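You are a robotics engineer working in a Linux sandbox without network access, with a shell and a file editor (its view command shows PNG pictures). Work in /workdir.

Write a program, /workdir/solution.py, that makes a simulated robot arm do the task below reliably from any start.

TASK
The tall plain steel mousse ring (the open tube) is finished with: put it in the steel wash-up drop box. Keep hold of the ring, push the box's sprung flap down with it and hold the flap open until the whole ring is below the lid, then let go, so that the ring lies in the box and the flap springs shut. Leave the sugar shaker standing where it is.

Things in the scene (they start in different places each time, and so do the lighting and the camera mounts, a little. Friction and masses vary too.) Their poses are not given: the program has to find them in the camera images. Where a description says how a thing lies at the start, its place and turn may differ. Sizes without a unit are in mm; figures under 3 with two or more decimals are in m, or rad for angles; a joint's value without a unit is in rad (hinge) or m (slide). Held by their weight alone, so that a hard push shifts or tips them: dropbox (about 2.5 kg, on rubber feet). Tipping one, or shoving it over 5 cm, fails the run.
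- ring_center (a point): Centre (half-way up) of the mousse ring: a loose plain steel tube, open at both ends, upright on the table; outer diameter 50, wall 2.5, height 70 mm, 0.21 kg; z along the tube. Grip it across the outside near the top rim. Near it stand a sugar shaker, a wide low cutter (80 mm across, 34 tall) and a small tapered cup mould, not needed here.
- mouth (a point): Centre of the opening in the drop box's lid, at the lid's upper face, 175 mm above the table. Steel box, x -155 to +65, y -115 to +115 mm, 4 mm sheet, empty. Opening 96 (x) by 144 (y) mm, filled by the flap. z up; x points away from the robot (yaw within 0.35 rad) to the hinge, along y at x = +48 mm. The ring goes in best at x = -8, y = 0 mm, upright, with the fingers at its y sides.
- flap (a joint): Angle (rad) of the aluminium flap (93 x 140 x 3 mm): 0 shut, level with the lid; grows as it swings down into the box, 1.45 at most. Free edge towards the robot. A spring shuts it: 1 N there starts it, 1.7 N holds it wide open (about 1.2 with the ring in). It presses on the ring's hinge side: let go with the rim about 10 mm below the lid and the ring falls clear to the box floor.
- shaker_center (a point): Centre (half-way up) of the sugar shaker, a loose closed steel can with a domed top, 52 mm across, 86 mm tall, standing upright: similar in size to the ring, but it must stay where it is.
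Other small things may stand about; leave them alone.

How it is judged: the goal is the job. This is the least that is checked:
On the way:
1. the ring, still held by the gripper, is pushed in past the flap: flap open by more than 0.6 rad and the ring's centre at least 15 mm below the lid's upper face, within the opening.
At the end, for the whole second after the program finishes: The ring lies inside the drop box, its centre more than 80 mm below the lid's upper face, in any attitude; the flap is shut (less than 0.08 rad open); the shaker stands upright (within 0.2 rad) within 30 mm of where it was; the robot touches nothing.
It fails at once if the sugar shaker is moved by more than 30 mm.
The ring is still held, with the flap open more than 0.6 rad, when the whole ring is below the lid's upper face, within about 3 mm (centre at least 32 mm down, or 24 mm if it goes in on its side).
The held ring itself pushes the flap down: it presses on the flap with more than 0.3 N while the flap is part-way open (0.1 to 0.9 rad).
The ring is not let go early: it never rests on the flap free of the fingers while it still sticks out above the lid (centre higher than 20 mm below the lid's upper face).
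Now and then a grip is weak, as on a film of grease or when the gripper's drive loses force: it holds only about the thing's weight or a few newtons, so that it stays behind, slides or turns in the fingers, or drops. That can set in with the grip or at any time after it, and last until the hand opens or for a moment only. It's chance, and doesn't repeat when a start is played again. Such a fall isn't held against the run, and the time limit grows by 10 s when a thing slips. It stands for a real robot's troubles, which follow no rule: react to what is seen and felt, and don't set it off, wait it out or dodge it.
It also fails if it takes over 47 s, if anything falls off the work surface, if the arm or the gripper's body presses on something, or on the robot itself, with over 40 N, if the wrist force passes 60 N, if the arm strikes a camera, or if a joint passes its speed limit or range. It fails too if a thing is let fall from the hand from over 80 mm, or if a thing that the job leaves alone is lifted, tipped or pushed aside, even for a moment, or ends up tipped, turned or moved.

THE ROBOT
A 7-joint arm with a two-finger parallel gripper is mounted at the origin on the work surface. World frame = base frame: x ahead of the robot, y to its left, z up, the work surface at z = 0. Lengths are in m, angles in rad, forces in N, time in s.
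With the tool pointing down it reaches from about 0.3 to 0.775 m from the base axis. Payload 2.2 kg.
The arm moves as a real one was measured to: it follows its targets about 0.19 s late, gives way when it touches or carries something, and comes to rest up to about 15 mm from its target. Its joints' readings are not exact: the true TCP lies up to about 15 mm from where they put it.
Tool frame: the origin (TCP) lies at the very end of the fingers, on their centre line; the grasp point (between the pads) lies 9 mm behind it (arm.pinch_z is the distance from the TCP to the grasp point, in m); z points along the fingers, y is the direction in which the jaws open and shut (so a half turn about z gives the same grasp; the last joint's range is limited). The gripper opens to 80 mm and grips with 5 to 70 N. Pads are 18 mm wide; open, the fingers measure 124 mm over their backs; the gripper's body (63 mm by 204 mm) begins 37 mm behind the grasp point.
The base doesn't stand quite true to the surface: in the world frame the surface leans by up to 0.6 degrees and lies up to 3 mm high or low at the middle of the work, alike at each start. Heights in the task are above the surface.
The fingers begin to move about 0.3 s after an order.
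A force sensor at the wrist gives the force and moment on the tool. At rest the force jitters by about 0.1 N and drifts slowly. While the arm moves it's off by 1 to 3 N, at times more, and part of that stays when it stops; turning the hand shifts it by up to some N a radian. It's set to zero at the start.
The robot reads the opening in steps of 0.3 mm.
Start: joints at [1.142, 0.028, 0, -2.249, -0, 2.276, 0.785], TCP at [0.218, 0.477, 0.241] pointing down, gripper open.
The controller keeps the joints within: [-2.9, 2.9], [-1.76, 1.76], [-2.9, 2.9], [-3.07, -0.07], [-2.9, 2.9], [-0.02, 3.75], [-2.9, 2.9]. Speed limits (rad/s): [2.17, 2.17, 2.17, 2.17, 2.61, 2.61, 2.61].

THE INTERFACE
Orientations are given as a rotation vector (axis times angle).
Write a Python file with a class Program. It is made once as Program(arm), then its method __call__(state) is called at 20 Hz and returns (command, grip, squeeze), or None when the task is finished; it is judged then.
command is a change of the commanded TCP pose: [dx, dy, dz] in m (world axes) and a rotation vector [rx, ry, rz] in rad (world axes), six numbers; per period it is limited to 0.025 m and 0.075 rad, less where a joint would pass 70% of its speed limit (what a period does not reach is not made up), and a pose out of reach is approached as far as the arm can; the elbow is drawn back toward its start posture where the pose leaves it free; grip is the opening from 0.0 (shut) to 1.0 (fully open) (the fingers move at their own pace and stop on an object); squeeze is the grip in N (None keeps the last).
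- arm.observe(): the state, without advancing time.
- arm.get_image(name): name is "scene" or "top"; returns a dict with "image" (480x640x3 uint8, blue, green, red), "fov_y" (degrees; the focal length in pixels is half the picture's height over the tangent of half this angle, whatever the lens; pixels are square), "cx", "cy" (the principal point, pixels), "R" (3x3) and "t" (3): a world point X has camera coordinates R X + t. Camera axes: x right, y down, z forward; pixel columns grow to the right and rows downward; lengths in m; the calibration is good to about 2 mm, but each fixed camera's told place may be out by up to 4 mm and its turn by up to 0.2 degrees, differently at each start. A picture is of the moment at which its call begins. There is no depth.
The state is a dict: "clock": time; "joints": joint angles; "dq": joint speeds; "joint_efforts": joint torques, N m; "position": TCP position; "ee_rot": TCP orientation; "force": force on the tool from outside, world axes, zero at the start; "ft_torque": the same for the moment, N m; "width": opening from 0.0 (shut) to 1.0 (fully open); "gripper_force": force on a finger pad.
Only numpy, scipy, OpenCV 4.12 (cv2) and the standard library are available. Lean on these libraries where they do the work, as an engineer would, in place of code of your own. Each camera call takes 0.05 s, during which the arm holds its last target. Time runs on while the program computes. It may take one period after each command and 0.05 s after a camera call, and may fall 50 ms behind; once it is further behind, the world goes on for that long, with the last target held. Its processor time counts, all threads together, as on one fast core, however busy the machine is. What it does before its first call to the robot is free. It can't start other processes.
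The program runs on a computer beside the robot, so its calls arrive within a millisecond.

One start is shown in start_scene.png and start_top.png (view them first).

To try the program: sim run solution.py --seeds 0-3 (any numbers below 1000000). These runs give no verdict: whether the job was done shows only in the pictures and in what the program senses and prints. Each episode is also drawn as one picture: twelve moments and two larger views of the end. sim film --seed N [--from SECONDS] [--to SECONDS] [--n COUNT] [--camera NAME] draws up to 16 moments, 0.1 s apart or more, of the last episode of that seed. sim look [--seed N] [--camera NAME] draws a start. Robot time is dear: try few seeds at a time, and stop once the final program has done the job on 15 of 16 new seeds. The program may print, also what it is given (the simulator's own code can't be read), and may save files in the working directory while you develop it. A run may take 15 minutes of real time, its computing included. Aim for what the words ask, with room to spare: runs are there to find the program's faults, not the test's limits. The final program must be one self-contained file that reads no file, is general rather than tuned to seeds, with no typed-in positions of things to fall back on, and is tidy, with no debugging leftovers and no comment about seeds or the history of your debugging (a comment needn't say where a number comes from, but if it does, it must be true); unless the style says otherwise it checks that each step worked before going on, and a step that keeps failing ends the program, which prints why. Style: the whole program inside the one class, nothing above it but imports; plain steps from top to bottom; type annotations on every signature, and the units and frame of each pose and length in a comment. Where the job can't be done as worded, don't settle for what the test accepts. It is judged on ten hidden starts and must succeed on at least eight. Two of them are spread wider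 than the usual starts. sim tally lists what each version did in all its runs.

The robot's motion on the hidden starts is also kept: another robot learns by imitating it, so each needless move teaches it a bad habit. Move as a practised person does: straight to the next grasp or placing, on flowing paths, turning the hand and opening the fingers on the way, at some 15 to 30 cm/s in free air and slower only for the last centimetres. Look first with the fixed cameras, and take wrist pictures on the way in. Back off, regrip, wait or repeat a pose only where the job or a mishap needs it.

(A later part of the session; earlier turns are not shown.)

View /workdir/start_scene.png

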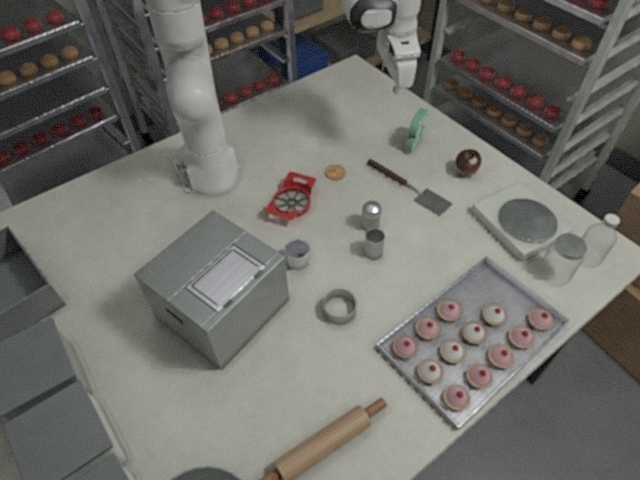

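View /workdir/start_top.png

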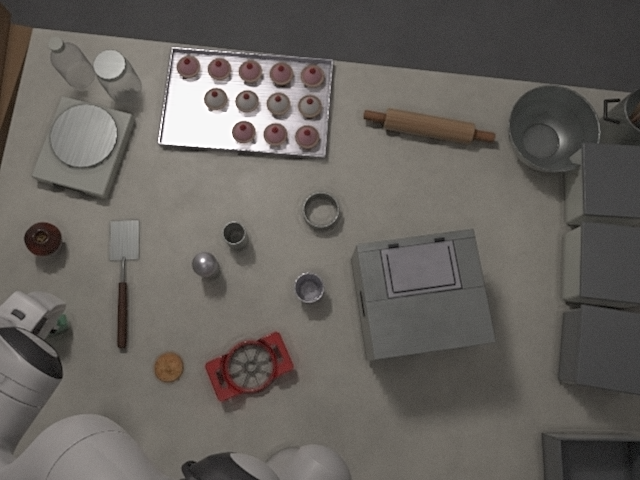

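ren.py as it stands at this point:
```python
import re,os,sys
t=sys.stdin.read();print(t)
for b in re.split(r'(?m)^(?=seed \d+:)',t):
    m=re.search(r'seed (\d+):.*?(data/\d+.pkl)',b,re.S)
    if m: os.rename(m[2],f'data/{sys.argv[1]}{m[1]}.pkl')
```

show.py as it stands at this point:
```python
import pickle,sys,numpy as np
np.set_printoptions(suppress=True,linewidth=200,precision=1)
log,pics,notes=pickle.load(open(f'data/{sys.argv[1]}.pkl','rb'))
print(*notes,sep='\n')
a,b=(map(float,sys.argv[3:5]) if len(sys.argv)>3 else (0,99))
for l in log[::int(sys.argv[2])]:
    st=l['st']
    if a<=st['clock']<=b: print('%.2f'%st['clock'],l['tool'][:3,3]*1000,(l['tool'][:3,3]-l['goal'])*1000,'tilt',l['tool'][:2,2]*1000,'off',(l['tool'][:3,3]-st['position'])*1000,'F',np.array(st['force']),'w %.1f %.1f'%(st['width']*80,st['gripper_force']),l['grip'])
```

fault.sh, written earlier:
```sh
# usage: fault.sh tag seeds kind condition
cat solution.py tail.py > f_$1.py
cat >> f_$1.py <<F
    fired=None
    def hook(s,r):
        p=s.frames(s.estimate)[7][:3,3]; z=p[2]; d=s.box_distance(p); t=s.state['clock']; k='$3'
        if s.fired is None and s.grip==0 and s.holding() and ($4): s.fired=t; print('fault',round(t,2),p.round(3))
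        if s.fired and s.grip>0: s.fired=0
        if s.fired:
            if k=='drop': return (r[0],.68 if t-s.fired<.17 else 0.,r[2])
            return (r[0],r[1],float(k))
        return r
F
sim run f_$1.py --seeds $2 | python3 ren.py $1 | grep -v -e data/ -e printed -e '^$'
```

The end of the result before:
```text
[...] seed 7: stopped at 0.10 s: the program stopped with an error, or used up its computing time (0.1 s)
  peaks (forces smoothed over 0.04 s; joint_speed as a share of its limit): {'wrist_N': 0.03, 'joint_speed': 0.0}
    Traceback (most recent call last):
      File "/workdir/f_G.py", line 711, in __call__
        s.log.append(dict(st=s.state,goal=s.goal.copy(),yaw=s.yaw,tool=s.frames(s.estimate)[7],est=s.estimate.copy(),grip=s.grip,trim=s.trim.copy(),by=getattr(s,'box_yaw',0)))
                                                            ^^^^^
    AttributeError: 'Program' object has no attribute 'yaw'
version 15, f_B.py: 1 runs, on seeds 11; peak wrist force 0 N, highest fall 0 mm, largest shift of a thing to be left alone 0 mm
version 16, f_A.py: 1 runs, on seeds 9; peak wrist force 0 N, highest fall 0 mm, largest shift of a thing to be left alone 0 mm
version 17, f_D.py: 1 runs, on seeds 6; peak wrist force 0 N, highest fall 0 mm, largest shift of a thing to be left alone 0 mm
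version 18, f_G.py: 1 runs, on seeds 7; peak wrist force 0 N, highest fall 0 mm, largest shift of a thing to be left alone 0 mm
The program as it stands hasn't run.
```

```bash
cd /workdir; sed -i 's/yaw=s.yaw/yaw=s.attitude[0],lean=s.attitude[1]/' tail.py f_G.py; F='grep -v -e data/ -e printed -e ^$ -e run$'
bash fault.sh B 11-11 drop 'z>.25' | $F;  bash fault.sh A 9-9 drop 'z>.07' | $F; bash fault.sh D 6-6 5 'z>.056' | $F; sim run f_G.py --seeds 7 | python3 ren.py G | $F; sim tally | tail -5; python3 show.py B11 4 11 21 | grep -v '^(' | sed 's/off \[[^]]*\]//'; python3 show.py D6 2 4 7.5 | grep -v '^(' | sed 's/off \[[^]]*\]//;s/tilt \[[^]]*\]//'; cp $(ls -t pics/film_*_11.png | head -1) pics/z.png
```

View /workdir/pics/z.png

```text
seed 11: ran (36.7 s, 0.95 s of it while the program computed)
  peaks (forces smoothed over 0.04 s; joint_speed as a share of its limit): {'wrist_N': 4.36, 'joint_speed': 0.75}
    fault 5.17 [0.372 0.248 0.251]
    The grip failed or the way was blocked; trying again.
    The grip failed or the way was blocked; trying again.
    The grip failed or the way was blocked; trying again.
    Stopped: the ring did not go in, in 4 attempts.
seed 11 drawn, picture: /workdir/pics/film_68_11.png
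seed 9: ran (36.16 s, 0.96 s of it while the program computed)
  peaks (forces smoothed over 0.04 s; joint_speed as a share of its limit): {'wrist_N': 4.26, 'joint_speed': 0.75}
    fault 4.5 [0.433 0.137 0.074]
    The grip failed or the way was blocked; trying again.
    The grip failed or the way was blocked; trying again.
    The grip failed or the way was blocked; trying again.
    Stopped: the hand is caught and cannot rise.
seed 9 drawn, picture: /workdir/pics/film_69_9.png
seed 6: ran (13.22 s, 0.42 s of it while the program computed)
  peaks (forces smoothed over 0.04 s; joint_speed as a share of its limit): {'wrist_N': 17.26, 'joint_speed': 0.27}
    fault 4.67 [0.568 0.141 0.056]
    The grip failed or the way was blocked; trying again.
    The ring is in the box and the flap is shut.
seed 6 drawn, picture: /workdir/pics/film_70_6.png
seed 7: ran (21.22 s, 0.42 s of it while the program computed)
  peaks (forces smoothed over 0.04 s; joint_speed as a share of its limit): {'wrist_N': 17.11, 'joint_speed': 0.42}
    The grip failed or the way was blocked; trying again.
    The ring is in the box and the flap is shut.
seed 7 drawn, picture: /workdir/pics/film_71_7.png
version 19, f_B.py: 1 runs, on seeds 11; peak wrist force 4 N, highest fall 176 mm, largest shift of a thing to be left alone 0 mm
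version 20, f_A.py: 1 runs, on seeds 9; peak wrist force 4 N, highest fall 77 mm, largest shift of a thing to be left alone 0 mm
version 21, f_D.py: 1 runs, on seeds 6; peak wrist force 17 N, highest fall 41 mm, largest shift of a thing to be left alone 0 mm
version 22, f_G.py: 1 runs, on seeds 7; peak wrist force 17 N, highest fall 41 mm, largest shift of a thing to be left alone 0 mm
The program as it stands hasn't run.
11.15 [442.4 240.   90.7] [-2.3  1.2 34. ] tilt [-184.3 -616.2]  F [ 0.2  1.1 -0.2] w 80.0 0.0 1.0
11.35 [442.1 238.5  60.3] [-2.6 -0.4 16.4] tilt [-181.9 -623. ]  F [ 0.1  0.6 -0.2] w 80.0 0.0 1.0
11.55 [444.2 238.3  44.8] [-0.5 -0.5 12.7] tilt [-178.6 -626.8]  F [ 0.1  0.5 -0.3] w 80.0 0.0 1.0
11.75 [446.  238.8  36.2] [ 1.3 -0.  15.6] tilt [-172.1 -626.7]  F [0.8 0.3 0.5] w 80.0 0.0 1.0
11.95 [445.5 238.2  24.8] [ 0.8 -0.7  6.5] tilt [-167.9 -628. ]  F [0.3 0.7 0.3] w 80.0 0.0 1.0
12.15 [445.7 237.5  17.7] [ 1.  -1.3 -0.6] tilt [-165.6 -632.2]  F [0.2 0.4 0.2] w 80.0 0.0 0.0
12.35 [447.1 238.4  18.2] [ 2.4 -0.5 -0.1] tilt [-163.7 -631.7]  F [0.5 0.3 0.6] w 77.9 0.0 0.0
12.55 [447.1 239.   18.5] [2.4 0.1 0.2] tilt [-164.3 -630.2]  F [0.3 0.5 0.4] w 59.3 0.0 0.0
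12.75 [447.3 239.2  18.6] [ 2.6  0.4 -4.4] tilt [-164.6 -629.1]  F [ 0.2  0.1 -0.9] w 49.5 44.9 0.0
12.95 [447.5 239.6  18.6] [  2.8   0.7 -24.6] tilt [-170.6 -622.1]  F [-0.1  0.2 -1.1] w 49.5 44.9 0.0
13.15 [450.2 242.7  28. ] [  5.5   3.8 -51.2] tilt [-187.5 -588.2]  F [ 0.1  0.3 -3. ] w 49.5 44.9 0.0
13.35 [453.2 245.3  61.5] [  8.5   6.5 -57.4] tilt [-210.6 -515.5]  F [ 0.4  1.  -3.1] w 49.5 44.9 0.0
13.55 [454.9 243.4 106.9] [ 10.2   4.5 -51.7] tilt [-224.2 -404.1]  F [-0.3 -0.3 -1.3] w 49.5 44.9 0.0
13.75 [454.8 241.5 150.4] [ 10.4   2.6 -47.9] tilt [-206.9 -274.5]  F [-0.3 -0.1 -1.5] w 49.5 44.9 0.0
13.95 [453.7 242.3 189.8] [ 12.5   2.6 -48. ] tilt [-145.7 -147.1]  F [ 0.7  0.1 -2.5] w 49.5 44.9 0.0
14.15 [450.9 242.4 229.3] [ 19.1   0.5 -42.9] tilt [-41.1 -41.4]  F [-0.2 -0.5 -2.6] w 49.5 44.9 0.0
14.35 [440.6 245.9 267.2] [ 23.9   0.3 -21.2] tilt [87.8 43.1]  F [-0.3  0.3 -2. ] w 49.5 44.9 0.0
14.55 [421.6 249.5 288.1] [25.5 -1.1 -1.4] tilt [242.9  54.9]  F [-0.4 -1.1 -1. ] w 49.5 44.9 0.0
14.75 [397.2 253.4 288.5] [17.1 -1.1 11.1] tilt [378.4  15.6]  F [-1.1  1.  -2.3] w 49.5 44.9 0.0
14.95 [378.8 254.7 279.7] [ 9.6 -2.4 33.8] tilt [486.5 -58. ]  F [-0.3  0.4 -1.1] w 49.5 44.9 0.0
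15.15 [366.9 253.4 258.6] [ 2.  -4.8 52.1] tilt [ 569.1 -149. ]  F [-1.2  0.6 -1.2] w 49.5 44.9 0.0
15.35 [358.7 250.  224.8] [-5.7 -8.2 58.1] tilt [ 626.2 -225.1]  F [-1.3  0.6 -3.4] w 49.5 44.9 0.0
15.55 [356.2 251.5 197.9] [-8.2 -6.8 70.6] tilt [ 630.3 -264.6]  F [-0.9  0.4 -3.2] w 49.5 44.9 0.0
15.75 [361.8 261.8 183.2] [-2.6  3.5 85. ] tilt [ 631.1 -260.4]  F [-0.4  0.6 -1.2] w 49.5 44.9 0.0
15.95 [361.2 261.6 157.9] [-3.2  3.4 73.7] tilt [ 628.7 -263.4]  F [ 0.2  1.1 -2.5] w 49.5 44.9 0.0
16.15 [360.6 253.4 137.8] [-3.8 -4.9 64.3] tilt [ 632.7 -288. ]  F [-0.7  0.1 -2.7] w 49.5 44.9 0.0
16.35 [360.  251.7 124.1] [-4.4 -6.6 61.3] tilt [ 635.9 -302.8]  F [-0.3  0.3 -2. ] w 49.5 44.9 0.0
16.55 [360.2 253.3 112.5] [-4.2 -5.  60.2] tilt [ 638.4 -310.7]  F [-0.6  0.3 -2.4] w 49.5 44.9 0.0
16.75 [361.3 253.6 101.3] [-3.1 -4.7 52. ] tilt [ 640.6 -318.1]  F [-1.   0.5 -2.7] w 49.5 44.9 0.0
16.95 [362.7 252.8  94.8] [-1.7 -5.4 45.5] tilt [ 645.4 -328.5]  F [-0.8  0.5 -2.9] w 49.5 44.9 0.0
17.15 [363.2 254.5  92.9] [-1.2 -3.8 43.6] tilt [ 650.  -331.9]  F [-0.7  0.4 -2.4] w 49.5 44.9 0.0
17.35 [363.2 255.3  91.5] [-1.2 -2.9 42.1] tilt [ 652.1 -334.3]  F [-0.9  0.4 -2.6] w 49.5 44.9 0.0
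17.55 [363.4 255.4  89.9] [-1.  -2.8 40.5] tilt [ 653.3 -337.7]  F [-0.3  0.4 -2.6] w 49.5 44.9 0.0
17.75 [363.7 256.   88.2] [-0.7 -2.2 38.9] tilt [ 654.8 -340.4]  F [-0.4  0.5 -2.3] w 49.5 44.9 0.0
17.95 [363.8 256.5  86.6] [-0.6 -1.8 37.2] tilt [ 656.4 -343.2]  F [-0.7  0.6 -2.4] w 49.5 44.9 0.0
18.15 [363.9 256.7  84.9] [-0.5 -1.6 35.6] tilt [ 658.  -346.1]  F [-0.8  0.3 -2.7] w 49.5 44.9 0.0
18.35 [364.  256.9  83.4] [-0.4 -1.4 34. ] tilt [ 659.8 -348.8]  F [-0.5  0.3 -2.6] w 49.5 44.9 0.0
18.55 [364.1 257.1  81.8] [-0.3 -1.2 32.5] tilt [ 661.7 -351.5]  F [-0.6  0.4 -2.6] w 49.5 44.9 0.0
18.75 [364.2 257.2  80.3] [-0.2 -1.1 31. ] tilt [ 663.6 -354.2]  F [-0.8  0.7 -2.3] w 49.5 44.9 0.0
18.95 [364.3 257.3  78.9] [-0.2 -1.  29.5] tilt [ 665.3 -356.6]  F [-0.7  0.7 -2.3] w 49.5 44.9 0.0
19.15 [364.4 257.3  77.4] [-0.  -1.  28.1] tilt [ 666.1 -358.7]  F [-0.7  1.  -2.4] w 49.5 44.9 0.0
19.35 [364.4 257.4  76. ] [ 0.  -0.9 26.6] tilt [ 666.6 -360.6]  F [-0.8  0.7 -2.4] w 49.5 44.9 0.0
19.55 [364.4 257.4  74.5] [-0.  -0.9 25.2] tilt [ 667.1 -362.5]  F [-0.9  0.5 -2.3] w 49.5 44.9 0.0
19.75 [364.4 257.4  73.2] [ 0.  -0.9 23.8] tilt [ 667.6 -364.2]  F [-0.6  0.3 -2.6] w 49.5 44.9 0.85
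19.95 [364.7 257.5  72.8] [ 0.3 -0.8 23.5] tilt [ 668.6 -365.1]  F [-0.6  0.4 -2.4] w 49.5 44.9 0.85
20.15 [365.  257.7  72.9] [ 0.5 -0.5 23.6] tilt [ 669. -365.]  F [-0.6  0.3 -0.4] w 55.8 0.0 0.85
20.35 [365.3 258.5  73.1] [ 1.  -0.1 23.4] tilt [ 669.6 -364. ]  F [-0.9  0.7 -0.3] w 67.6 0.0 1.0
20.55 [367.8 259.3  72.8] [ 3.6 -0.3 21.9] tilt [ 662.4 -350.9]  F [-1.2  0.7 -0.6] w 70.1 0.0 1.0
20.75 [371.2 258.4  68.4] [ 7.4 -2.7 15.7] tilt [ 588.6 -303.7]  F [-1.   0.9 -0.5] w 79.7 0.0 1.0
20.95 [366.9 252.5  56.2] [ 3.5 -9.8  2. ] tilt [ 429.9 -233.2]  F [-1.   0.3 -0.5] w 80.0 0.0 1.0
4.08 [566.5 141.6  53.1] [ 1.5  1.8 -1.9]   F [ 0.2 -0.3  0.3] w 69.1 0.0 0.0
4.17 [566.7 141.2  53. ] [ 1.7  1.4 -2. ]   F [ 0.2 -0.1 -0.1] w 59.3 0.0 0.0
4.28 [566.7 141.1  52.9] [ 1.6  1.3 -2.1]   F [ 0.6 -0.1  0.4] w 49.5 0.0 0.0
4.38 [566.8 141.1  52.8] [ 1.7  1.3 -5.7]   F [-0.5 -0.2  2. ] w 48.3 44.9 0.0
4.47 [566.9 141.1  52.9] [  1.8   1.3 -16.2]   F [ 0.  -0.3  0.5] w 48.3 44.9 0.0
4.58 [567.  141.   53.1] [  2.    1.2 -33.4]   F [ 0.1 -0.5 -2.7] w 48.3 44.9 0.0
4.67 [568.5 140.9  56.1] [  3.4   1.1 -54.6]   F [-0.2 -0.6 -3.2] w 48.3 44.9 0.0
4.78 [571.4 142.   66.6] [4.  1.3 8.4]   F [ 0.7 -0.4 -3.4] w 48.8 5.0 0.0
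4.88 [573.3 143.7  82. ] [ 9.9  3.9 26.9]   F [0.8 0.1 1. ] w 48.8 5.0 0.0
4.97 [572.  143.8  81.8] [ 8.8  4.1 26.8]   F [ 1.2 -0.3 -0.1] w 48.8 5.0 0.0
5.08 [564.9 141.6  68.9] [ 1.6  1.8 13.9]   F [ 0.2 -0.7 -2.3] w 48.8 5.0 0.0
5.17 [560.6 139.7  55.5] [-2.6 -0.1  0.5]   F [-0.2 -0.9 -3.3] w 48.8 5.0 0.85
5.28 [562.5 140.2  53.2] [-0.7  0.5 -1.8]   F [ 0.6 -0.4 -2. ] w 48.3 44.9 0.85
5.38 [562.5 140.4  52.9] [-0.7  0.7 -2.1]   F [-0.1 -0.3 -0.5] w 48.3 44.9 0.85
5.47 [562.6 140.4  52.9] [-0.6  0.6 -2.1]   F [-0.2 -0.1  0.4] w 48.3 44.9 0.85
5.58 [562.8 140.4  53. ] [-0.5  0.6 -2. ]   F [ 0.1 -0.4  0.4] w 54.3 0.0 0.85
5.67 [563.  140.2  53.1] [-1.1  0.4 -1.9]   F [ 0.4 -0.1  0.3] w 63.9 0.0 1.0
5.78 [563.2 140.   53.1] [-1.9  0.2 -1.9]   F [ 0.1 -0.5  0.4] w 67.4 0.0 1.0
5.88 [563.6 139.9  53.4] [-1.5  0.2 -1.6]   F [ 0.4 -0.3  0.2] w 67.9 0.0 0.0
5.97 [564.4 140.   53.9] [-0.7  0.2 -1.1]   F [ 0.2 -0.1  0.1] w 67.9 0.0 0.0
6.08 [564.9 139.9  54.1] [-0.2  0.1 -0.9]   F [0.1 0.  0.2] w 74.2 0.0 0.0
6.17 [565.1 139.9  54.2] [-0.   0.1 -0.8]   F [ 0.4 -0.   0.1] w 77.2 0.0 0.0
6.28 [565.1 139.8  54.2] [-0.   0.  -0.8]   F [ 0.3 -0.2  0.2] w 69.1 0.0 0.0
6.38 [565.1 139.8  54.1] [-0.  -0.  -0.9]   F [ 0.4 -0.   0. ] w 59.3 0.0 0.0
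6.47 [565.  139.9  54.1] [-0.1  0.1 -0.9]   F [0.5 0.  0.2] w 49.5 0.0 0.0
6.58 [565.  139.9  54.1] [-0.   0.1 -4.5]   F [-0.2  0.1  0.1] w 48.0 45.0 0.0
6.67 [565.1 139.9  54.1] [  0.    0.1 -14.9]   F [-0.1  0.  -0.8] w 48.0 45.0 0.0
6.78 [565.4 139.8  54.4] [  0.3   0.  -32.1]   F [ 0.3 -0.1 -2.7] w 48.0 44.9 0.0
6.88 [566.9 140.1  57.7] [  1.9   0.3 -53. ]   F [ 0.1 -0.7 -3.4] w 48.0 44.9 0.0
6.97 [569.4 141.1  68.6] [  4.3   1.3 -68.1]   F [ 0.1 -0.5 -3.3] w 48.0 44.9 0.0
7.08 [570.9 142.5  88.9] [  5.8   2.7 -73.8]   F [-0.3  0.  -3.3] w 48.0 44.9 0.0
7.17 [572.  143.5 116.7] [  6.9   3.8 -72. ]   F [ 0.6 -0.4 -2.2] w 48.0 44.9 0.0
7.28 [572.3 143.2 147.3] [  7.7   5.8 -65.5]   F [ 0.8 -0.5 -2.1] w 48.0 44.9 0.0
7.38 [571.1 141.8 177.4] [  7.9  10.1 -56.9]   F [ 0.7  0.  -1.7] w 48.0 44.9 0.0
7.47 [569.1 139.3 205. ] [  8.   17.3 -47.8]   F [ 1.1 -0.7 -1.9] w 48.0 44.9 0.0
```

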